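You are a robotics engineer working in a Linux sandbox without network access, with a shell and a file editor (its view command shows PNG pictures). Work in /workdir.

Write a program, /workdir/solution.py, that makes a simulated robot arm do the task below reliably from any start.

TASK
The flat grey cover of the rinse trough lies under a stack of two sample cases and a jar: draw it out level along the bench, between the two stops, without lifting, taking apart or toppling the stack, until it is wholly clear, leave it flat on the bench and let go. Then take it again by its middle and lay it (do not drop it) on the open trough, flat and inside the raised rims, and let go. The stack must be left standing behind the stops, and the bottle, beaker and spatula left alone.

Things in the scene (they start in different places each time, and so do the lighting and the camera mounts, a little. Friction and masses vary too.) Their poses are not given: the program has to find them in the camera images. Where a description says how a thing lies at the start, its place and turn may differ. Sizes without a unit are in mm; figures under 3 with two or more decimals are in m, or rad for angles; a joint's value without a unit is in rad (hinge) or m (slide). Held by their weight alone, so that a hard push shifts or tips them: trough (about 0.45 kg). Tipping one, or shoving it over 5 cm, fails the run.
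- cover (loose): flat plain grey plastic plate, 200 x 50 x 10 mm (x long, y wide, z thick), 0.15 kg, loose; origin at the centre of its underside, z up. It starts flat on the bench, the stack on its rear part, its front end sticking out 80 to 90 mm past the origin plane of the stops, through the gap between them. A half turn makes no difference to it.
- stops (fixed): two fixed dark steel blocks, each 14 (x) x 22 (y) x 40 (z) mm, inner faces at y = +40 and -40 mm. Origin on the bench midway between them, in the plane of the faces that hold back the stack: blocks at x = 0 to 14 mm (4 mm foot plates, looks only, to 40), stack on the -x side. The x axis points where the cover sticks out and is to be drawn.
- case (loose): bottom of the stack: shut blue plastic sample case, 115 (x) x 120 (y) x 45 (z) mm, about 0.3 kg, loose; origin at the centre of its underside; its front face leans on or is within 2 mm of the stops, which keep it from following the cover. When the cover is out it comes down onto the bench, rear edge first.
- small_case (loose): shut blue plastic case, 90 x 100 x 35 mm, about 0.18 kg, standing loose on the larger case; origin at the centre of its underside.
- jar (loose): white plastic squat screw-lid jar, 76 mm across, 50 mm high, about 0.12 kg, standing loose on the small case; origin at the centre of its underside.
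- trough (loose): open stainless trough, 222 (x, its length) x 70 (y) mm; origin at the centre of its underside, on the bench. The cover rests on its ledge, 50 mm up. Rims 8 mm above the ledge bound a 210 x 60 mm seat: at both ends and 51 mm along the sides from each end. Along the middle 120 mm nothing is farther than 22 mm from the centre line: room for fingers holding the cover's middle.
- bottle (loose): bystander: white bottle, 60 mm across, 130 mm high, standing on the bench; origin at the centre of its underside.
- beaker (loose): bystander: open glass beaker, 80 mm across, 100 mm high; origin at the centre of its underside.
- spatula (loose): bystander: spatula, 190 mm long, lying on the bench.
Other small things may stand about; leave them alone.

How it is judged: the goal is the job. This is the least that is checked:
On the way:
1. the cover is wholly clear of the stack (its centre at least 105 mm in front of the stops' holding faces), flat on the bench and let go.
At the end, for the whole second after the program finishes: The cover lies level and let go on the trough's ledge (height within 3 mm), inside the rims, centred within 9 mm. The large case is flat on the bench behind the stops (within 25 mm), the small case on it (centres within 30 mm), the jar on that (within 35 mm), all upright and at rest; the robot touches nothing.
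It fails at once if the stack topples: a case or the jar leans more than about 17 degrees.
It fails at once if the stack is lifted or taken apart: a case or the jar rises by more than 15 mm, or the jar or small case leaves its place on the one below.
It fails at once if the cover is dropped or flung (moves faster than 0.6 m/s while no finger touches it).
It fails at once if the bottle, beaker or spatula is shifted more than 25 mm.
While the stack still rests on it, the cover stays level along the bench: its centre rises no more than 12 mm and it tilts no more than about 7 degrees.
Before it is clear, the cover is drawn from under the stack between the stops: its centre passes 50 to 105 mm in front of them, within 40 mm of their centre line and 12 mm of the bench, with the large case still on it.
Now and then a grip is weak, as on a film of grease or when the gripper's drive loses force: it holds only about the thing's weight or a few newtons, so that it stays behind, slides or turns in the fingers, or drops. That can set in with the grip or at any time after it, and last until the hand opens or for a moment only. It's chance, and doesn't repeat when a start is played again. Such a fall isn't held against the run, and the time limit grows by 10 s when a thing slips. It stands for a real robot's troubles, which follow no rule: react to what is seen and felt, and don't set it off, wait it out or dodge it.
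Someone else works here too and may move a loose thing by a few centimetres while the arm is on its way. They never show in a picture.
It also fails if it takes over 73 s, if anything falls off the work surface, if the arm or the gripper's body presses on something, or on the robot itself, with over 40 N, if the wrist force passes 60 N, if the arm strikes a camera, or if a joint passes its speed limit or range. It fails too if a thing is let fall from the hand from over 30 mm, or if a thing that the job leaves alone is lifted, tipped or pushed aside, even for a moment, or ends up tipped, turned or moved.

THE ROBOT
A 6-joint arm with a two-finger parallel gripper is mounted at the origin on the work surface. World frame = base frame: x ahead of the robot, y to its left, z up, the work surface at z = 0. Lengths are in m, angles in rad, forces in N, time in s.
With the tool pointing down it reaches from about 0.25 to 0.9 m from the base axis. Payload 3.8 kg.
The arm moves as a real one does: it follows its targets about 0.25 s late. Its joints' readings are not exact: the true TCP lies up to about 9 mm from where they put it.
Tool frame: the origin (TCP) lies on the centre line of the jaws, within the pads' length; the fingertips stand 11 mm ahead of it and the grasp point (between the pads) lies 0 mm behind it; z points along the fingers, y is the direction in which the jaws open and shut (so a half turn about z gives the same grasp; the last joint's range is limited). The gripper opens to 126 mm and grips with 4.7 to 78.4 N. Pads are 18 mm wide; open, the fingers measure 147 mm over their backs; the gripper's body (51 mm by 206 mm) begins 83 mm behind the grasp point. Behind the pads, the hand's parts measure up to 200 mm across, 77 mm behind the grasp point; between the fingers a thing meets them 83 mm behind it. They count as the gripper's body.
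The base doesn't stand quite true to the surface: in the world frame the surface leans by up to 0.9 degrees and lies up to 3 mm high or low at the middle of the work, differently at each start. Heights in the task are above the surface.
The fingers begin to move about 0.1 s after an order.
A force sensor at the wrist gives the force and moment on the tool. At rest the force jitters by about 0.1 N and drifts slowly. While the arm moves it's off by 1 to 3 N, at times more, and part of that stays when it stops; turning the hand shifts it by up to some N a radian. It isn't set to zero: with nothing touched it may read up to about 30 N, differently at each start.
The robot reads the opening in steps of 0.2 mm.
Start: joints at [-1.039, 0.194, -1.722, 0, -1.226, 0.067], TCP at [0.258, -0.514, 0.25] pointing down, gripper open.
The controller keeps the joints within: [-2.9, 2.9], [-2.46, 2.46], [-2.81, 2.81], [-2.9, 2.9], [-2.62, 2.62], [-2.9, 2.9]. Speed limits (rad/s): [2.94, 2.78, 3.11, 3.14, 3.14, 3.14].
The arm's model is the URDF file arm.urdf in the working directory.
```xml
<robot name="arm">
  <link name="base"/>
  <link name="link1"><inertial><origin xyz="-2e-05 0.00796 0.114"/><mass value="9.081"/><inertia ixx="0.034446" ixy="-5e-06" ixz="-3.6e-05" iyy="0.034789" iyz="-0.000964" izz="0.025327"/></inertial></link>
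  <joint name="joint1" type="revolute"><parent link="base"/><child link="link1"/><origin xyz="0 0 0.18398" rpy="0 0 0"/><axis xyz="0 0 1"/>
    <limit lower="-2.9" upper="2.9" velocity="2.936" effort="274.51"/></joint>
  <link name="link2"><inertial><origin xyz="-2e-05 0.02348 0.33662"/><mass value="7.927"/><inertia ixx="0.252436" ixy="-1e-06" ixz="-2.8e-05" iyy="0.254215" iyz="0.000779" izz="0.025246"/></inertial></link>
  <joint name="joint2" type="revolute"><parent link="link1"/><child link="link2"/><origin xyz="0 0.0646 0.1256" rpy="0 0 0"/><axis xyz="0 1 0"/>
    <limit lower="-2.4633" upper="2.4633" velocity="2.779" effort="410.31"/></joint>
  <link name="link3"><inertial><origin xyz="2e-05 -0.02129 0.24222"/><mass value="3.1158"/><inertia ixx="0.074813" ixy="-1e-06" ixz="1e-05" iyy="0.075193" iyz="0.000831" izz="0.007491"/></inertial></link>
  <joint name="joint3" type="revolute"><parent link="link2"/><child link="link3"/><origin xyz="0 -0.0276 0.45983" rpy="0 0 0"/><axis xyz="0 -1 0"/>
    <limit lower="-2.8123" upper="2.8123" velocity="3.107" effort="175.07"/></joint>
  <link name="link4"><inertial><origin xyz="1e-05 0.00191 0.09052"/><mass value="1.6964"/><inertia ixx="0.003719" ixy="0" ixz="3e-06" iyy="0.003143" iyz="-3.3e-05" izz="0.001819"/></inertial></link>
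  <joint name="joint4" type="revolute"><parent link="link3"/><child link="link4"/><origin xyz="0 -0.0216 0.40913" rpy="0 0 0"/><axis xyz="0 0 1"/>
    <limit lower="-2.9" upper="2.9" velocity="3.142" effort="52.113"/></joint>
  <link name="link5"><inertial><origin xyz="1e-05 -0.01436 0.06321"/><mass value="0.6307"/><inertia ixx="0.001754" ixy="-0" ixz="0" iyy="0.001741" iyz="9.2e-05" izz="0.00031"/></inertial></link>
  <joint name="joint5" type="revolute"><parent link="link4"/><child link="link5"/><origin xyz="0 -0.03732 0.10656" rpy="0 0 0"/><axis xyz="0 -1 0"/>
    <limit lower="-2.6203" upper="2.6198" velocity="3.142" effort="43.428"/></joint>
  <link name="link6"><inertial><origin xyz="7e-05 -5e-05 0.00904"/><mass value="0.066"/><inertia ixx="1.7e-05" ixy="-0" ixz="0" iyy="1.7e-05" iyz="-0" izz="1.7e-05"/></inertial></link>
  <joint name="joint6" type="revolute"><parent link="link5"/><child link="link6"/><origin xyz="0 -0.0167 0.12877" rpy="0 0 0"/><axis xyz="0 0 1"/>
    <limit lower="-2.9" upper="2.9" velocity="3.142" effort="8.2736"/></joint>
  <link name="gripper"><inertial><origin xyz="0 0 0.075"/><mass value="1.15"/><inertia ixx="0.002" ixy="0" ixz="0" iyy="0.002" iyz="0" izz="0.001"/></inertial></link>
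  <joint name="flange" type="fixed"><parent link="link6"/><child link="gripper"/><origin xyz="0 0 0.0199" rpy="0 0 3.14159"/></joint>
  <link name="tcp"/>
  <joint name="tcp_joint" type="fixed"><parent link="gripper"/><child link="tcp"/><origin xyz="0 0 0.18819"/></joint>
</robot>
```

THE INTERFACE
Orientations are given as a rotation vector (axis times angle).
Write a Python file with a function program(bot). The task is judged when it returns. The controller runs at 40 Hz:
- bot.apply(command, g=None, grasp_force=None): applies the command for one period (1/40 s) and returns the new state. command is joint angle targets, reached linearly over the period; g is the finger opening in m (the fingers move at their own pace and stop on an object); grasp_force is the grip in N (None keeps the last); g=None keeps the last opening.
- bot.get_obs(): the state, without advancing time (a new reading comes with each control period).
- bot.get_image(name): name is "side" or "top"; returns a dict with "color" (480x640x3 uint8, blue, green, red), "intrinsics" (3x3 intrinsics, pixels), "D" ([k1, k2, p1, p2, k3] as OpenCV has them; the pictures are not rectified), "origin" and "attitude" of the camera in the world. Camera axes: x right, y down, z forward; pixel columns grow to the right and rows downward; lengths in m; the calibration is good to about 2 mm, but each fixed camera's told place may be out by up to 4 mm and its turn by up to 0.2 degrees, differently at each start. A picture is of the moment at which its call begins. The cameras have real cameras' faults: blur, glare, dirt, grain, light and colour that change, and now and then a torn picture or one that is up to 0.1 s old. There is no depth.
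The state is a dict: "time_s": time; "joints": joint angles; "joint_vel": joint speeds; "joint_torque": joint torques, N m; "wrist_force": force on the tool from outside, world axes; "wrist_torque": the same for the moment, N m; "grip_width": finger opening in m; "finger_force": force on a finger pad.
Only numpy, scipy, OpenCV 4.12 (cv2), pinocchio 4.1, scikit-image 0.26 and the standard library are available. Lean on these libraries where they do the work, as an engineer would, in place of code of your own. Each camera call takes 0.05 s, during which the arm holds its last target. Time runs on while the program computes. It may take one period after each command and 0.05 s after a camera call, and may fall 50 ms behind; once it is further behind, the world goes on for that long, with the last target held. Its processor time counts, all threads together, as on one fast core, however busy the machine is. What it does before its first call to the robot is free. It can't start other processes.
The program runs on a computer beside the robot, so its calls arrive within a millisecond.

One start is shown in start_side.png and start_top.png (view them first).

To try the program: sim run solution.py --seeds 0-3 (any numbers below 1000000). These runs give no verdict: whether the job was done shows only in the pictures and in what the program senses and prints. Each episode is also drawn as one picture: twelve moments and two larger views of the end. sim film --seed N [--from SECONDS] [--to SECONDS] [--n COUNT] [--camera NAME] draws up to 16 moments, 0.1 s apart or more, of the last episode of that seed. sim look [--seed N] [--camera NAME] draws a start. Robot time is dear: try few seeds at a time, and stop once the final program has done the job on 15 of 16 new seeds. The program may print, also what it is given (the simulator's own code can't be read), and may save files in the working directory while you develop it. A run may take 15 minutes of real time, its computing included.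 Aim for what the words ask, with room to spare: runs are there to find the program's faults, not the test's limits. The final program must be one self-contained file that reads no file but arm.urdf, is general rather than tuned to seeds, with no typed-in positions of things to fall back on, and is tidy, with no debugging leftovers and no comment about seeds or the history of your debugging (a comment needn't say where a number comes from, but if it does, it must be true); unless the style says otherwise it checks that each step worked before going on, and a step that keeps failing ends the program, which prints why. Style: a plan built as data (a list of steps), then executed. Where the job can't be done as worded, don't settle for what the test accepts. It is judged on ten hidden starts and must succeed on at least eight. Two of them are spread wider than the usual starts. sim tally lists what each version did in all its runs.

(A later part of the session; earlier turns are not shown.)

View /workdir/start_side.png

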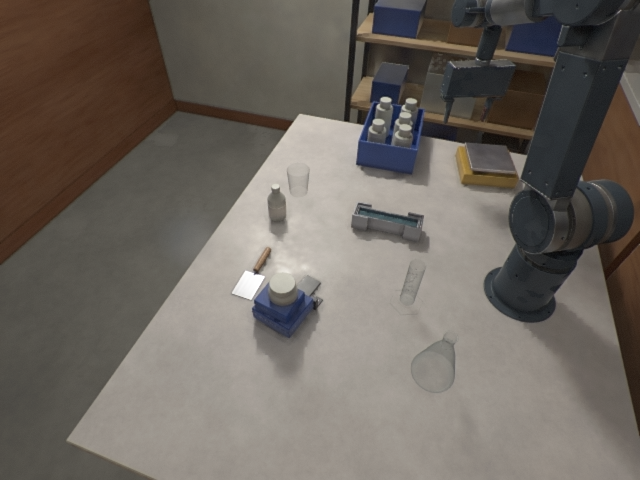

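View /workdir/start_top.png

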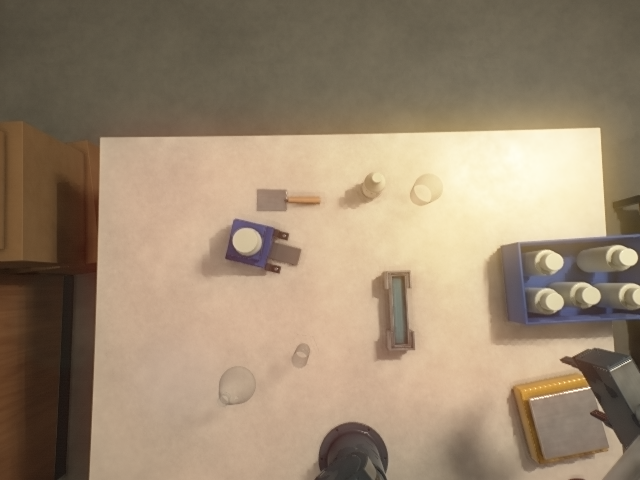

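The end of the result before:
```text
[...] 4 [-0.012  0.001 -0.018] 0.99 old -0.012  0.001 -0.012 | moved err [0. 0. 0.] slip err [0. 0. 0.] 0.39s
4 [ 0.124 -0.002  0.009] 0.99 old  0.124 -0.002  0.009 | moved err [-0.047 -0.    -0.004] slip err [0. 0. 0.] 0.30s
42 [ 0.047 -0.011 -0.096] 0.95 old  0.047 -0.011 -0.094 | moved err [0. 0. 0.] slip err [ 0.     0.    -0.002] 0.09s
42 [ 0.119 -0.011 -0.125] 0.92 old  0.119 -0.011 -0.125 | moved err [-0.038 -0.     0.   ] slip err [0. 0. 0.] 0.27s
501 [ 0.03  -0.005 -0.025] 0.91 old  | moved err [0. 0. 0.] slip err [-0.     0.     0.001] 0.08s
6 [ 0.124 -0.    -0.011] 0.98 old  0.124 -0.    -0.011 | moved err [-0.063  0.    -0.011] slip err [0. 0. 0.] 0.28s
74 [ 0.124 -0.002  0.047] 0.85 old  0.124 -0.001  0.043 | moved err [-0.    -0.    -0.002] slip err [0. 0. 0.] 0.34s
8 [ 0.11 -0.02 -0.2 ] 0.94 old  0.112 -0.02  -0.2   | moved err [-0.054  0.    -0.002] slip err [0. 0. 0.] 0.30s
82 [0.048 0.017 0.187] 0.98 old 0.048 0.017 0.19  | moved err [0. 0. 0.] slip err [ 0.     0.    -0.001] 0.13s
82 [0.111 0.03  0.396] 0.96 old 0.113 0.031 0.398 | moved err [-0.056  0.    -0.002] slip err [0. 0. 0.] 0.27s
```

```bash
cd /workdir && cat solution.py
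```

```bash
cd /workdir && cat t15.py; ls data | head -100; export OMP_NUM_THREADS=1 OPENBLAS_NUM_THREADS=1; python3 t15.py
```

```text
"""Draw the cover out from under the stack, then lay it on the rinse trough.

The cameras find things by fitting edge models. The fingertips find the bench and the cover's
sides by touch. Before the cover is laid, the top camera sees it in the hand next to the trough,
so the errors of arm and camera cancel. The job itself is the list PLAN at the end of the file.
"""
from collections import Counter, deque, namedtuple

import cv2
import numpy as np
import pinocchio as pin
from scipy import ndimage
from scipy.spatial.transform import Rotation

cv2.setNumThreads(1)

# Things and hand, in m.
COVER_HALF = np.array([0.100, 0.025])
COVER_THICK = 0.010
LEDGE_Z, RIM_Z = 0.050, 0.058
BODY_HALF = np.array([0.0255, 0.103])
BODY_ABOVE_TIPS = 0.088
TIP_AHEAD = 0.011
BENCH_X, BENCH_Y = (0.20, 0.90), (-0.50, 0.50)  # the part of the bench that is searched

# How the job is done.
PERIOD = 1 / 40
OPEN, SHUT = 0.086, 0.030
FINGERS_HALF = np.array([0.009, OPEN / 2 + 0.011])
DRAW_GRIP, CARRY_GRIP = 20.0, 55.0  # N
TIP_GAP = 0.002  # fingertips above the cover's underside
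TRAVEL_Z = 0.21
FEEL_SPEED, DRAW_SPEED = 0.007, 0.3  # m/s
KNOCK_FORCE = 20.0  # N
ROOM = 0.020  # wanted distance from everything that is left alone
BESIDE = 0.095  # the held cover is looked at this far from the trough
SIGHT_ANGLE = 0.45  # rad between the hand's axis and the line of sight, for the wrist not to hide the cover
CLEAR_X = 0.107  # the cover's centre is this far in front of the stops when it is clear


class Trouble(Exception):
    """A step did not work."""


class GiveUp(Exception):
    """Trying again would not help."""


# ---------------------------------------------------------------------------- planar poses
# A pose is (x, y, yaw); compose and relative broadcast over leading axes.

def compose(a, b):
    """Pose b, given in frame a, in a's parent frame."""
    a, b = np.asarray(a, float), np.asarray(b, float)
    c, s = np.cos(a[..., 2]), np.sin(a[..., 2])
    return np.stack([a[..., 0] + c * b[..., 0] - s * b[..., 1],
                     a[..., 1] + s * b[..., 0] + c * b[..., 1],
                     a[..., 2] + b[..., 2]], axis=-1)


def relative(a, b):
    """Pose b in frame a."""
    a = np.asarray(a, float)
    return compose(a * (0, 0, -1), np.asarray(b, float) - a * (1, 1, 0))


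def facing(pose, yaw):
    """The pose, or its half turn, whichever has its yaw nearer to `yaw`."""
    return np.array([pose[0], pose[1], yaw + (pose[2] - yaw + np.pi / 2) % np.pi - np.pi / 2])


def grid(*axes):
    return np.stack(np.meshgrid(*axes, indexing="ij"), axis=-1).reshape(-1, len(axes))


def span(half, step):
    count = int(round(half / step))
    return np.arange(-count, count + 1) * step


# ---------------------------------------------------------------------------- edge models
# Kinds of edge: how log(blue, green, red) changes from the inner to the outer side.
DARK = np.array([1, 1, 1]) / 3
TEAL = np.array([0, -2, 2])
BLUE = np.array([-1, 0.5, 0.5])
ORANGE = np.array([1, 0, -1])
ANY = np.zeros(3)
SAMPLES = 6  # sample pairs along one edge


def line(a, b, normal, kind, reach):
    """Straight edge from a to b, sampled `reach` to either side along its outward normal."""
    points = np.linspace(a, b, 2 * SAMPLES + 1)[1::2]
    step = reach * np.array([*normal, 0])
    return points - step, points + step, kind


def sides(x0, x1, y, z, kind, reach, pieces=1):
    """Edges along x, at +y and -y."""
    cuts = np.linspace(x0, x1, pieces + 1)
    return [line((a, s * y, z), (b, s * y, z), (0, s), kind, reach)
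            for a, b in zip(cuts, cuts[1:]) for s in (1, -1)]


def end(x, y0, y1, z, sign, kind, reach, pieces=1):
    """Edges along y that face `sign` along x."""
    cuts = np.linspace(y0, y1, pieces + 1)
    return [line((x, a, z), (x, b, z), (sign, 0), kind, reach) for a, b in zip(cuts, cuts[1:])]


def circle_edges(radius, z, kind, reach, pieces=12):
    edges = []
    for angle in np.arange(pieces) * 2 * np.pi / pieces:
        a, b = compose((0, 0, angle), [(radius, -radius / 6, 0), (radius, radius / 6, 0)])
        edges.append(line((*a[:2], z), (*b[:2], z), (np.cos(angle), np.sin(angle)), kind, reach))
    return edges


class Model:
    """The edges of a thing in its own frame. An edge counts as seen when its contrast passes `level`."""

    def __init__(self, edges, level):
        self.points = np.array([edge[:2] for edge in edges], np.float32)
        self.kinds = np.array([edge[2] for edge in edges], np.float32)
        self.unsigned = ~self.kinds.any(axis=1)
        self.level = level

    def rate(self, contrast, sharp=False):
        """Score of contrasts shaped (..., edge, colour): at most 1, or with a sharper peak and no cap."""
        value = np.einsum("...ec,ec->...e", contrast, self.kinds)
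        free = contrast[..., self.unsigned, :]
        value[..., self.unsigned] = np.sqrt(np.einsum("...c,...c", free, free) / 3)
        value /= self.level
        return (np.arcsinh(value) if sharp else np.tanh(value)).mean(axis=-1)


def water_edges(reach):
    edges = sides(-0.09, 0.09, 0.017, LEDGE_Z, TEAL, reach, 2)
    return edges + [e for s in (1, -1) for e in end(s * 0.093, -0.012, 0.012, LEDGE_Z, s, TEAL, reach, 2)]


def opening_edges(reach):
    edges = sides(-0.09, 0.09, 0.0175, LEDGE_Z, DARK, reach, 4)
    return edges + [e for s in (1, -1) for e in end(s * 0.0955, -0.014, 0.014, LEDGE_Z, s, DARK, reach, 2)]


def rim_edges(eye, reach):
    """The trough's two ends as seen from `eye`: the rims' inner edges and the outline."""
    edges = []
    for s in (1, -1):
        edges += sides(s * 0.063, s * 0.103, 0.030, RIM_Z, DARK, reach)
        edges += end(s * 0.1055, -0.026, 0.026, RIM_Z, s, DARK, reach, 2)
        for t in (1, -1):
            z = RIM_Z * (t * eye[1] < 0.035)
            edges += [line((s * 0.063, t * 0.035, z), (s * 0.108, t * 0.035, z), (0, t), ANY, reach),
                      line((s * 0.06, t * 0.026, z), (s * 0.06, t * 0.034, z), (-s, 0), ANY, reach)]
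    return edges


def trough_model(eye):
    return Model(rim_edges(eye, 0.0025) + opening_edges(0.0025) + water_edges(0.005)[4::2], 0.12)


def plate_edges(reach):
    """The dark foot plates of the stops."""
    edges = sides(0.016, 0.038, 0.062, 0.004, DARK, reach) + sides(0.016, 0.038, 0.040, 0.004, -DARK, reach)
    return edges + [e for s in (1, -1) for e in end(0.040, s * 0.042, s * 0.060, 0.004, 1, DARK, reach)]


def stops_model(_eye):
    return Model(plate_edges(0.003), 0.3)


def cover_model(stretches, eye=(0, 0), kind=ANY, reach=0.003):
    """Outline of some stretches of the cover's length, as seen from `eye` in the cover's frame."""
    length, width = COVER_HALF
    edges = []
    for x0, x1 in stretches:
        cuts = np.linspace(x0, x1, int(np.ceil((x1 - x0) / 0.035)) + 1)
        for s in (1, -1):
            z = COVER_THICK * (s * eye[1] < width)
            edges += [line((a, s * width, z), (b, s * width, z), (0, s), kind, reach) for a, b in zip(cuts, cuts[1:])]
            if max(s * x0, s * x1) >= length:
                edges += end(s * length, -0.022, 0.022, COVER_THICK * (s * eye[0] < length), s, kind, reach, 2)
    return Model(edges, 0.12)


def held_cover_model(eye, roll, pitch=0.0):
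    """The ends of the cover in the hand, with the origin at the TCP."""
    model = cover_model(BOTH_ENDS, eye)
    turn = Rotation.from_euler("yx", (pitch, roll)).as_matrix()
    model.points = (model.points - (0, 0, TIP_AHEAD + TIP_GAP)) @ turn.T
    return model


def outline(foot, top, height, cap=None):
    """Short strokes (point pairs) along the outline of a round standing thing, seen looking along +x."""
    def ring(radius, z, start, stop, count):
        angles = np.linspace(start, stop, count + 1) * np.pi
        return np.stack([radius * np.cos(angles), radius * np.sin(angles), np.full_like(angles, z)], axis=-1)

    lines = [np.linspace((0, s * foot, 0), (0, s * top, height), 7) for s in (1, -1)]
    lines += [ring(foot, 0, 0.5, 1.5, 8), ring(top, height, -0.5, 0.5, 8)]
    if cap:
        lines.append(ring(*cap, 0, 2, 12))
    return np.concatenate([np.stack([points[:-1], points[1:]], axis=1) for points in lines])


WHOLE, FRONT, BOTH_ENDS = [(-0.1, 0.1)], [(0.035, 0.1)], [(-0.1, -0.04), (0.04, 0.1)]
OPENING = Model(opening_edges(0.0025), 0.12)
TROUGH_ROUGH = Model(water_edges(0.008) + sides(-0.09, 0.09, 0.016, LEDGE_Z, DARK, 0.005, 2), 0.2)
# A seated cover hides this border wherever in the seat it lies, so no edge may show on it.
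SEAT_BORDER = [Model([edge], 1.0) for edge in sides(-0.085, 0.085, 0.015, 0.06, ANY, 0.003, 4)
               + end(0.09, -0.014, 0.014, 0.06, 1, ANY, 0.003) + end(-0.09, -0.014, 0.014, 0.06, -1, ANY, 0.003)]
COVER_INSIDE = Model([e for y in (0.004, 0.013) for e in sides(-0.09, 0.09, y, COVER_THICK, ANY, 0.006, 4)], 0.1)
STOPS_ROUGH = Model(plate_edges(0.007) + sides(-0.10, -0.01, 0.06, 0.05, BLUE, 0.016)
                    + end(0.0, -0.03, 0.03, 0.03, 1, BLUE, 0.016), 0.5)
LID = Model(circle_edges(0.036, 0.133, -DARK, 0.005), 0.15)
HANDLE = Model(sides(-0.04, 0.04, 0.009, 0.01, ORANGE, 0.009, 2)
               + [e for s in (1, -1) for e in end(s * 0.047, -0.004, 0.004, 0.01, s, ORANGE, 0.012)], 0.4)
BLADE = Model(sides(0.07, 0.13, 0.031, 0.0, ANY, 0.006, 2) + end(0.14, -0.025, 0.025, 0.0, 1, ANY, 0.008), 0.1)
# Outline, and (radius, height) of the space taken: beaker, bottle, measuring cylinder with its foot.
UPRIGHTS = [(outline(0.035, 0.040, 0.100), [(0.040, 0.100)]),
            (outline(0.030, 0.030, 0.080, cap=(0.013, 0.130)), [(0.030, 0.130)]),
            (outline(0.021, 0.021, 0.150), [(0.022, 0.155), (0.045, 0.010)])]


# ---------------------------------------------------------------------------- cameras

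BATCH = 500  # poses scored at once, which keeps the arrays small


def batches(items):
    return [items[i:i + BATCH] for i in range(0, len(items), BATCH)]


class View:
    """Several frames of one camera: averaged without their extremes, undistorted, in log intensity."""
    ZOOM = 2

    def __init__(self, bot, name, count=6):
        shots = [bot.get_image(name) for _ in range(count)]
        frames = np.array([shot["color"] for shot in shots])
        total = frames.sum(axis=0, dtype=np.float32) - frames.max(axis=0) - frames.min(axis=0)
        image = np.log(total / (count - 2) + 10)
        intrinsics, distortion = (np.asarray(shots[0][key], float) for key in ("intrinsics", "D"))
        zoomed = np.diag([self.ZOOM, self.ZOOM, 1.0]) @ intrinsics
        size = (image.shape[1] * self.ZOOM, image.shape[0] * self.ZOOM)
        maps = cv2.initUndistortRectifyMap(intrinsics, distortion, None, zoomed, size, cv2.CV_32FC1)
        self.image = cv2.remap(image, *maps, cv2.INTER_CUBIC, borderMode=cv2.BORDER_REPLICATE)
        self.origin = np.asarray(shots[0]["origin"], float)
        self.matrix = zoomed @ Rotation.from_rotvec(shots[0]["attitude"]).as_matrix().T

    def eye(self, pose):
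        """Where the camera is, in plan, in the frame of `pose`."""
        return relative(pose, self.origin)[:2]

    def pixels(self, points, poses, z=0.0):
        """Pixel coordinates, shaped (pose, point, 2), of local points at each pose and height z."""
        poses, points = np.atleast_2d(poses), points.reshape(-1, 3)
        turns = self.matrix @ Rotation.from_rotvec(poses * (0, 0, 1)).as_matrix()
        shifts = (poses * (1, 1, 0) + (0, 0, z) - self.origin) @ self.matrix.T
        maps = np.concatenate([turns, shifts[..., None]], axis=-1).astype(np.float32)
        rays = maps.reshape(-1, 4) @ np.c_[points, np.ones(len(points))].T.astype(np.float32)
        rays = rays.reshape(len(poses), 3, -1)
        return np.stack([rays[:, 0] / rays[:, 2], rays[:, 1] / rays[:, 2]], axis=-1)

    def plan(self, xs, ys, z):
        """The picture laid out on the level plane z."""
        pixels = self.pixels(grid(xs, ys, [z]), np.zeros(3)).reshape(len(xs), len(ys), 2)
        return cv2.remap(cv2.blur(self.image, (3, 3)), pixels, None, cv2.INTER_LINEAR, borderMode=cv2.BORDER_REPLICATE)

    def score(self, model, poses, z=0.0, sharp=False):
        if len(poses) > BATCH:
            return np.concatenate([self.score(model, part, z, sharp) for part in batches(poses)])
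        pixels = self.pixels(model.points, poses, z)
        values = cv2.remap(self.image, pixels, None, cv2.INTER_LINEAR, borderMode=cv2.BORDER_REPLICATE)
        outer_minus_inner = np.kron(np.repeat([-1, 1], SAMPLES)[:, None] / SAMPLES, np.eye(3)).astype(np.float32)
        contrast = values.reshape(-1, 6 * SAMPLES) @ outer_minus_inner
        return model.rate(contrast.reshape(len(values), -1, 3), sharp)

    def scan(self, model, turn, near=None, reach=0.0, count=5, cell=0.005):
        """Best distinct poses of a flat model, with yaws over `turn`, on the bench or within `reach` of `near`."""
        bounds = (BENCH_X, BENCH_Y) if near is None else [(c - reach, c + reach) for c in near[:2]]
        pad = int(np.linalg.norm(model.points[..., :2], axis=-1).max() / cell) + 2
        xs, ys = (np.arange(low - pad * cell, high + pad * cell, cell) for low, high in bounds)
        plan = self.plan(xs, ys, model.points[..., 2].mean())
        rows, cols = len(xs) - 2 * pad, len(ys) - 2 * pad
        yaws = np.arange(0, turn, np.radians(5))
        scores = []
        for yaw in yaws:
            cells = np.rint(compose((0, 0, yaw), model.points[:, :, 1::3])[..., :2] / cell).astype(int) + pad
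            contrast = np.zeros((len(cells), rows, cols, 3), np.float32)
            for total, (inner, outer) in zip(contrast, cells):
                for (i, j), (k, m) in zip(inner, outer):
                    total += plan[k:k + rows, m:m + cols]
                    total -= plan[i:i + rows, j:j + cols]
            scores.append(model.rate(np.moveaxis(contrast, 0, 2) / cells.shape[2]))
        best, which = np.max(scores, axis=0), np.argmax(scores, axis=0)
        peaks = np.argwhere(best == ndimage.maximum_filter(best, 7))
        peaks = peaks[np.argsort(-best[tuple(peaks.T)])[:count]]
        return [np.array([xs[i + pad], ys[j + pad], yaws[which[i, j]]]) for i, j in peaks]

    def fit(self, model, pose, reach=(0.010, 0.008, 0.12), z=0.0, passes=3):
        """Best pose within about `reach` = (along, across, turn) of `pose`, and its score."""
        for step in np.array([(0.002, 0.002, 0.02), (0.0007, 0.0007, 0.007), (0.0002, 0.0002, 0.002)])[:passes]:
            poses = compose(pose, grid(*map(span, reach, step)))
            pose = poses[np.argmax(self.score(model, poses, z, sharp=True))]
            reach = np.minimum(reach, 2 * step)
        return pose, self.score(model, pose, z)[0]

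    def find(self, rough, fine, turn, **where):
        """Pose and score of a flat thing; `fine` makes its exact model for the camera's place."""
        fits = [self.fit(fine(self.eye(pose)), pose, (0.02, 0.008, 0.12)) for pose in self.scan(rough, turn, **where)]
        return max(((pose, (score + self.score(rough, pose)[0]) / 2) for pose, score in fits), key=lambda f: f[1])
< truncated lines 316-663 >
...ob:
    """What is known so far, and the steps."""

    def __init__(self, bot):
        self.bot = bot
        self.arm = Arm(bot)
        self.park = self.arm.target
        self.camera = self.stops = self.trough = self.cover = self.bystanders = None
        self.cover_z = 0.0  # height of the lying cover's underside
        self.hold = self.stroke_end = None
        self.touches = []  # TCP readings (x, y, z) with the fingertips on the bench
        self.shift = np.zeros(3)  # what to add to a seen pose to get the arm's reading there
        self.picked_from = None  # the hand's target at the pick, while the cover is in the air
        self.hand_in_cover = None
        self.met_rim = False

    def bench(self, pose):
        """The TCP's height reading with the fingertips on the bench at `pose`."""
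        if not self.touches:
            return TIP_AHEAD
        touches = np.array(self.touches)
        centre = touches.mean(axis=0)
        places, heights = touches[:, :2] - centre[:2], touches[:, 2] - centre[2]
        slope = np.linalg.solve(places.T @ places + 0.03 ** 2 * np.eye(2), places.T @ heights)  # level where unknown
        return centre[2] + slope @ (pose[:2] - centre[:2])

    def obstacles(self):
        return np.r_[self.bystanders, trough_discs(self.trough)]

    def grasp(self):
        """The hand's pose at the start of the planned stroke."""
        return hand_pose(compose(self.cover, (self.hold, 0, 0)))

    def see_trough(self, top):
        where = {} if self.trough is None else {"near": self.trough, "reach": 0.08}
        trough, score = top.find(TROUGH_ROUGH, trough_model, np.pi, **where)
        if score < 0.35:
            raise Trouble("the trough is not to be seen")
        self.trough = trough

    def see_bystanders(self, top):
        self.bystanders = find_bystanders(top, View(self.bot, "side"), self.stops, self.cover, self.trough)

    def touch_bench(self, pose, gap=TIP_GAP):
        """Come down with open fingers at `pose` until they touch the bench, then hover `gap` above it."""
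        arm = self.arm
        doubt = 0.007 if self.touches else 0.016
        expected = self.bench(pose)
        arm.move(pose, arm.target[3])
        arm.settle(0.02)
        arm.rise(expected + max(doubt, COVER_THICK + 0.003), speed=0.22)
        z = arm.feel_down(expected - doubt - 0.006)
        if z is None:
            raise Trouble("the fingertips did not find the bench")
        arm.back_off(gap)
        if z > expected + doubt:
            raise Trouble("the fingertips came down on something")
        self.touches.append((*pose[:2], z))

    def touch_seat(self, pose):
        """Lower the held cover at `pose`; by how much it stops above the ledge's expected height."""
        arm = self.arm
        seated = self.bench(pose) + LEDGE_Z + TIP_GAP
        arm.move(pose, arm.target[3], speed=0.2, carrying=True)
        arm.rise(seated + 0.017, speed=0.12, carrying=True)
        z = arm.feel_down(seated - 0.012)
        if z is None or not arm.holding():
            raise Trouble("the cover did not meet the trough")
        return z - seated

    # Steps

    def survey(self):
        top = View(self.bot, "top")
        self.camera = top.origin
        self.stops, score = top.find(STOPS_ROUGH, stops_model, 2 * np.pi, count=10)
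        if score < 0.4:
            raise Trouble("the stops are not to be seen")
        self.cover, score = find_buried_cover(top, self.stops)
        if score < 0.3:
            raise Trouble("the cover is not to be seen between the stops")
        self.see_trough(top)
        self.see_bystanders(top)

    def plan_draw(self):
        self.hold, self.stroke_end, room = plan_stroke(self.stops, self.cover, self.obstacles())
        print(f"         the next stroke leaves {room * 1000:.0f} mm of room")
        if room < -0.008:
            raise GiveUp("there is no room to draw the cover out")

    def feel_path(self):
        """Touch the bench far along the stroke, but well away from the trough, to learn its slope."""
        self.arm.step(opening=OPEN)
        poses = compose(np.linspace(self.cover, self.stroke_end, 10), (self.hold, 0, 0))
        poses = poses[clearance(poses, FINGERS_HALF, trough_discs(self.trough)) > 0.045]
        if not self.touches and len(poses) and np.linalg.norm((poses[-1] - poses[0])[:2]) > 0.06:
            self.touch_bench(facing(poses[-1], self.grasp()[2]), gap=0.022)

    def take_end(self):
        """Straddle the cover, find it with one finger, and grip it without pushing it aside."""
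        arm = self.arm
        seen = self.grasp()
        self.touch_bench(seen + self.shift)
        arm.settle()
        arm.wait(0.15)
        if arm.obs["finger_force"] > 0.1:
            raise Trouble("the fingertips are not free of the bench")
        rest = arm.force()
        opening = OPEN
        while arm.obs["finger_force"] < 0.1 and opening > SHUT:
            opening -= 0.035 * PERIOD
            arm.step(opening=opening, grip=10.0)
        opening = arm.obs["grip_width"]
        for _ in range(4):
            arm.step(opening=opening + 0.002)
        across = relative(arm.target[:3] * (0, 0, 1), arm.force(5) - rest)[1]
        slack = opening / 2 - COVER_HALF[1]
        if slack < -0.003:
            raise Trouble("the cover is not between the fingers")
        if slack > 0.0015:
            arm.move(compose(arm.target[:3], (0, np.sign(across) * slack, 0)), arm.target[3], speed=0.03)
            arm.settle()
        self.shift = arm.target[:3] - seen
        arm.grip(DRAW_GRIP)

    def draw(self):
        """Draw the cover along the bench in one smooth stroke.

        The stroke is brisk: the stack leans most just as it tips off the cover's rear end, and the
        sooner that is over, the less the jar and the small case slide.
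        """
        arm = self.arm
        grasp, way = (self.hold, 0, 0), self.stroke_end - self.cover
        offset = arm.target[:3] - compose(self.cover, grasp)
        height = arm.target[3] - self.bench(arm.target) + 0.0008  # so as not to press the cover onto the bench
        rest = arm.force()
        seconds = 0.35 + np.linalg.norm(way[:2]) / DRAW_SPEED + 0.6 * abs(way[2])
        for u in np.r_[np.zeros(8), arm.ramp(seconds), np.ones(28)]:
            pose = compose(self.cover + u * way, grasp) + offset
            arm.step(np.r_[pose, self.bench(pose) + height, 0.0])
            if np.linalg.norm((arm.force(1) - rest)[:2]) > KNOCK_FORCE:
                arm.halt()
                raise Trouble("the cover is caught on something")
        if not arm.holding():
            raise Trouble("the cover slipped out of the fingers")

    def let_go(self):
        """Open the hand and take the arm out of the cameras' way; a cover still in the air is put back first."""
        arm = self.arm
        if self.picked_from is not None and arm.holding():
            pose, z = self.picked_from[:3], self.picked_from[3]
            arm.rise(max(arm.target[3], self.carry_height(arm.target[:3], pose)))
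            arm.move(pose, arm.target[3])
            arm.rise(z + 0.015, speed=0.1)
            arm.feel_down(z - 0.002, threshold=8.0)
        self.picked_from = None
        arm.release()
        arm.rise(max(arm.target[3], TRAVEL_Z), speed=0.35)
        arm.move(self.park[:3], self.park[3], speed=0.52)

    def see_drawn_cover(self):
        top = View(self.bot, "top")
        self.see_trough(top)
        if not stack_stands(top, self.stops):
            raise Trouble("the stack is not to be seen standing")
        cover, score = find_drawn_cover(top, self.stops, self.cover, self.stroke_end)
        if score < 0.3:
            raise Trouble("the cover is not to be seen")
        self.cover = cover
        self.see_bystanders(top)

    def check_clear(self):
        out = relative(self.stops, self.cover)
        if out[0] < CLEAR_X:
            raise Trouble(f"the cover's centre is only {out[0] * 1000:.0f} mm in front of the stops")

    def take_middle(self):
        arm = self.arm
        pose = hand_pose(self.cover) + self.shift
        if self.cover_z == 0:
            if (hand_clearance(self.cover, self.bystanders) < -0.01
                    or hand_clearance(self.cover, trough_discs(self.trough)) < 0.003):
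                raise GiveUp("there is no room for the hand at the cover's middle")
            self.touch_bench(pose)
        else:
            arm.move(pose, arm.target[3])
            arm.settle(0.02)
            underside = self.bench(pose) + self.cover_z
            arm.rise(underside + 0.024, speed=0.15)
            if arm.feel_down(underside + 2 * TIP_GAP) is not None:
                arm.back_off(TIP_GAP)
        arm.settle()
        arm.grip(CARRY_GRIP)
        self.picked_from = arm.target

    def carry_height(self, start, goal):
        """Lowest TCP height at which cover and hand pass over everything between two poses."""
        path = np.linspace(start, goal, 20)
        obstacles = np.r_[self.obstacles(), stack_discs(self.stops)]
        for height in np.arange(RIM_Z + ROOM, 0.2, 0.01):
            room = min(clearance(path, COVER_HALF, obstacles, height - ROOM).min(),
                       clearance(path, BODY_HALF, obstacles, height + BODY_ABOVE_TIPS - 2.5 * ROOM).min())
            if room > ROOM:
                break
        return self.bench(goal) + TIP_GAP + height

    def carry(self):
        """Hold the cover beside the trough, the wrist leaning out of the top camera's line of sight."""
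        arm = self.arm
        if not arm.holding():
            raise Trouble("the cover is not in the hand")
        over = hand_pose(self.trough)
        eye = relative(over, self.camera)[1]
        beside = compose(over, (0, -np.sign(eye) * BESIDE, 0))
        z = self.carry_height(arm.target[:3], beside)
        roll = np.sign(eye) * max(SIGHT_ANGLE - np.arctan2(abs(eye) + BESIDE, self.camera[2] - z), 0)
        arm.rise(z, speed=0.15, carrying=True)
        arm.settle(0.01)
        arm.move(beside, z, roll, speed=0.25, carrying=True)
        arm.settle()

    def aim(self):
        """See the held cover and the trough in one picture, and check that the cover is still level."""
        arm = self.arm
        top, side = View(self.bot, "top"), View(self.bot, "side", 4)
        self.see_trough(top)
        reading = arm.reading()
        hand, roll = reading[:3], reading[4]
        z = reading[3] - self.bench(self.trough) + TIP_AHEAD
        cover, score = top.fit(held_cover_model(top.eye(hand), roll), hand - self.shift, (0.040, 0.016, 0.04), z)
        self.hand_in_cover = relative(cover, hand)

        def match(view, pitch):
            model = held_cover_model(view.eye(hand), roll, pitch)
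            pose, _ = view.fit(model, np.r_[cover[:2], hand[2]], (0.010, 0.014, 0.02), z, passes=2)
            return view.score(model, pose, z, sharp=True)[0]

        pitches = (0, -0.5, -0.35, -0.22, -0.11, 0.11, 0.22, 0.35, 0.5)
        level, *tilted = (match(top, pitch) + match(side, pitch) for pitch in pitches)
        arm.step()
        if not arm.holding():
            raise Trouble("the cover slipped out of the fingers")
        if score < 0.3:
            raise Trouble("the cover is not to be seen in the hand")
        if max(tilted) > level + 0.1:
            raise Trouble("the cover has turned in the fingers")
        if abs(self.hand_in_cover[0]) > 0.025:
            raise Trouble("the cover is not held by its middle")

    def lay(self):
        """Lower the cover into the seat. If it stops high, aim again; if it still does, feel for a lower place."""
        arm = self.arm
        pose = compose(facing(self.trough, arm.target[2]), self.hand_in_cover)
        height = first = self.touch_seat(pose)
        if first > 0.7 * (RIM_Z - LEDGE_Z):
            arm.back_off(0.005)
            if not self.met_rim:
                self.met_rim = True
                raise Trouble("the cover seems to have met a rim")
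            for along, across in ((1, 1), (-1, -1), (1, -1), (-1, 1), (0, 0)):
                height = self.touch_seat(compose(pose, (0.004 * along, 0.004 * across, 0)))
                if height < first - 0.004 or along == 0:
                    break
                arm.back_off(0.005)
        self.picked_from = None
        print(f"         the cover came to rest {height * 1000:+.1f} mm from the ledge's expected height")

    def check_seated(self):
        top = View(self.bot, "top")
        rims = Model(rim_edges(top.eye(self.trough), 0.0025), 0.12)
        self.trough, score = top.fit(rims, self.trough, (0.004, 0.004, 0.02))
        if score < 0.6:
            self.trough, score = top.fit(rims, self.trough, (0.04, 0.04, 0.2))
        gaping = top.score(OPENING, self.trough)[0]
        bare = max(top.score(edge, self.trough)[0] for edge in SEAT_BORDER)
        if gaping > 0.4 or bare > 0.27:
            self.cover, self.cover_z = find_stray_cover(top, self.stops, self.trough, gaping > 0.6)
            raise Trouble("the cover is not in its seat")
        if not stack_stands(top, self.stops):
            raise GiveUp("the cover is seated, but the stack is not to be seen standing")


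# Each step names the step to go on with if it fails, and how often it may fail.
Step = namedtuple("Step", "name action fallback failures")
PLAN = [
    Step("survey the bench", Job.survey, "survey the bench", 2),
    Step("plan the draw", Job.plan_draw, "plan the draw", 0),
    Step("feel the bench", Job.feel_path, "leave it on the bench", 1),
    Step("take the cover's end", Job.take_end, "leave it on the bench", 2),
    Step("draw it out", Job.draw, "leave it on the bench", 2),
    Step("leave it on the bench", Job.let_go, "leave it on the bench", 1),
    Step("look at it", Job.see_drawn_cover, "look at it", 2),
    Step("check it is clear", Job.check_clear, "plan the draw", 3),
    Step("take its middle", Job.take_middle, "let go", 2),
    Step("carry it", Job.carry, "let go", 2),
    Step("aim at the trough", Job.aim, "let go", 2),
    Step("lay it", Job.lay, "carry it", 3),
    Step("let go", Job.let_go, "let go", 1),
    Step("check it is seated", Job.check_seated, "take its middle", 3),
]


def program(bot):
    job = Job(bot)
    names = [step.name for step in PLAN]
    failures = Counter()
    index = 0
    while index < len(PLAN):
        step = PLAN[index]
        try:
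            step.action(job)
            print(f"{bot.get_obs()['time_s']:5.1f} s  {step.name}: done")
            index += 1
        except Trouble as trouble:
            print(f"{bot.get_obs()['time_s']:5.1f} s  {step.name}: {trouble}")
            failures[step.name] += 1
            if failures[step.name] > step.failures:
                print(f"Giving up: '{step.name}' keeps failing.")
                return
            index = names.index(step.fallback)
        except GiveUp as reason:
            print(f"Giving up at '{step.name}': {reason}.")
            return
    print("The cover is on the trough.")
```

```text
from dbg import *
import re,time,glob
np.set_printoptions(precision=3,suppress=True,linewidth=200)
for f in sorted(glob.glob('data/run_*.pkl')):
    s=re.findall(r'\d+',f)[0]
    try: L,P=load(s)
    except Exception: continue
    o=open(f'data/out_{s}.txt').read(); T=[p for p in P if p[0]=='top' and len(p[3])>3]; a=mk(T[0][3]); st=a.find(STOPS_ROUGH,stops_model,2*np.pi,count=10)[0]; c=find_buried_cover(a,st)[0]
    G=re.findall(r'stroke to \[(.*?)\]',o) or ['.027 -.001 -.012']; old=re.findall(r'cover at \[(.*?)\]',o) or ['']
    for k,g in enumerate(G):
        v=mk(T[k+1][3]); g=compose(st,np.array(g.split(),float)); t=time.process_time(); n,sc=find_drawn_cover(v,st,c,g); t=time.process_time()-t
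        m=find_drawn_cover(v,st,c,g+(.025,.02,.15))[0] if relative(st,n)[0]>.11 else n
        f=find_drawn_cover(v,st,c,c+(g-c)*(.14/(relative(st,g)[0]-relative(st,c)[0])))[0] if relative(st,g)[0]<.1 and k==0 else n
        print(s,relative(st,n),'%.2f'%sc,'old',old[k],'| moved err',relative(n,m),'slip err',relative(n,f),'%.2fs'%t); c=n
e1.pkl
e2.pkl
layouts.pkl
out_0.txt
out_1.txt
out_101.txt
out_12.txt
out_13.txt
out_15.txt
out_18.txt
out_2.txt
out_29.txt
out_3.txt
out_4.txt
out_42.txt
out_501.txt
out_6.txt
out_74.txt
out_8.txt
out_82.txt
run_0.pkl
run_1.pkl
run_101.pkl
run_12.pkl
run_13.pkl
run_15.pkl
run_18.pkl
run_2.pkl
run_29.pkl
run_3.pkl
run_4.pkl
run_42.pkl
run_501.pkl
run_6.pkl
run_74.pkl
run_8.pkl
run_82.pkl
s0.pkl
s1.pkl
s11.pkl
s12.pkl
s13.pkl
s15.pkl
s16.pkl
s17.pkl
s18.pkl
s2.pkl
s20.pkl
s3.pkl
s4.pkl
s6.pkl
s8.pkl
s9.pkl
0 [ 0.001  0.011 -0.207] 0.64 old  0.001  0.011 -0.209 | moved err [0. 0. 0.] slip err [0. 0. 0.] 0.33s
0 [ 0.123 -0.046 -0.297] 0.79 old  0.123 -0.046 -0.296 | moved err [-0.023 -0.     0.003] slip err [0. 0. 0.] 0.34s
1 [ 0.12   0.001 -0.002] 0.94 old  0.121  0.001 -0.005 | moved err [ 0.    -0.     0.001] slip err [0. 0. 0.] 0.33s
101 [-0.02  -0.001 -0.141] 0.95 old -0.019  0.003 -0.21  | moved err [0. 0. 0.] slip err [0. 0. 0.] 0.29s
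101 [ 0.135 -0.049 -0.355] 0.97 old  0.135 -0.049 -0.355 | moved err [ 0.    -0.    -0.001] slip err [0. 0. 0.] 0.34s
12 [0.122 0.02  0.287] 0.99 old 0.122 0.02  0.287 | moved err [-0.106  0.002 -0.039] slip err [0. 0. 0.] 0.34s
15 [ 0.023 -0.012 -0.121] 0.96 old  0.023 -0.012 -0.125 | moved err [0. 0. 0.] slip err [ 0.001 -0.     0.005] 0.07s
15 [ 0.112 -0.028 -0.469] 0.94 old  0.112 -0.028 -0.471 | moved err [-0.029  0.    -0.013] slip err [0. 0. 0.] 0.26s
18 [ 0.126 -0.002 -0.015] 0.90 old  0.126 -0.002 -0.015 | moved err [-0.058  0.     0.004] slip err [0. 0. 0.] 0.29s
2 [ 0.127 -0.007 -0.135] 0.97 old  0.127 -0.007 -0.135 | moved err [-0.02  -0.     0.001] slip err [0. 0. 0.] 0.37s
29 [0.124 0.023 0.344] 0.90 old 0.124 0.023 0.344 | moved err [-0.096  0.009 -0.131] slip err [0. 0. 0.] 0.37s
3 [ 0.124  0.003 -0.029] 0.89 old  0.124  0.002 -0.027 | moved err [-0.     0.     0.001] slip err [0. 0. 0.] 0.28s
4 [-0.012  0.001 -0.018] 0.99 old -0.012  0.001 -0.012 | moved err [0. 0. 0.] slip err [0. 0. 0.] 0.34s
4 [ 0.124 -0.002  0.009] 0.99 old  0.124 -0.002  0.009 | moved err [-0.047 -0.    -0.004] slip err [0. 0. 0.] 0.31s
42 [ 0.047 -0.011 -0.096] 0.95 old  0.047 -0.011 -0.094 | moved err [0. 0. 0.] slip err [ 0.     0.    -0.002] 0.12s
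42 [ 0.119 -0.011 -0.125] 0.92 old  0.119 -0.011 -0.125 | moved err [-0.038 -0.     0.   ] slip err [0. 0. 0.] 0.27s
501 [ 0.03  -0.005 -0.025] 0.91 old  | moved err [0. 0. 0.] slip err [-0.     0.     0.001] 0.08s
6 [ 0.124 -0.    -0.011] 0.98 old  0.124 -0.    -0.011 | moved err [-0.063  0.    -0.011] slip err [0. 0. 0.] 0.38s
74 [ 0.124 -0.002  0.047] 0.85 old  0.124 -0.001  0.043 | moved err [-0.    -0.    -0.002] slip err [0. 0. 0.] 0.30s
8 [ 0.11 -0.02 -0.2 ] 0.94 old  0.112 -0.02  -0.2   | moved err [-0.054  0.    -0.002] slip err [0. 0. 0.] 0.34s
82 [0.048 0.017 0.187] 0.98 old 0.048 0.017 0.19  | moved err [0. 0. 0.] slip err [ 0.     0.    -0.001] 0.11s
82 [0.111 0.03  0.396] 0.96 old 0.113 0.031 0.398 | moved err [-0.056  0.    -0.002] slip err [0. 0. 0.] 0.22s
```

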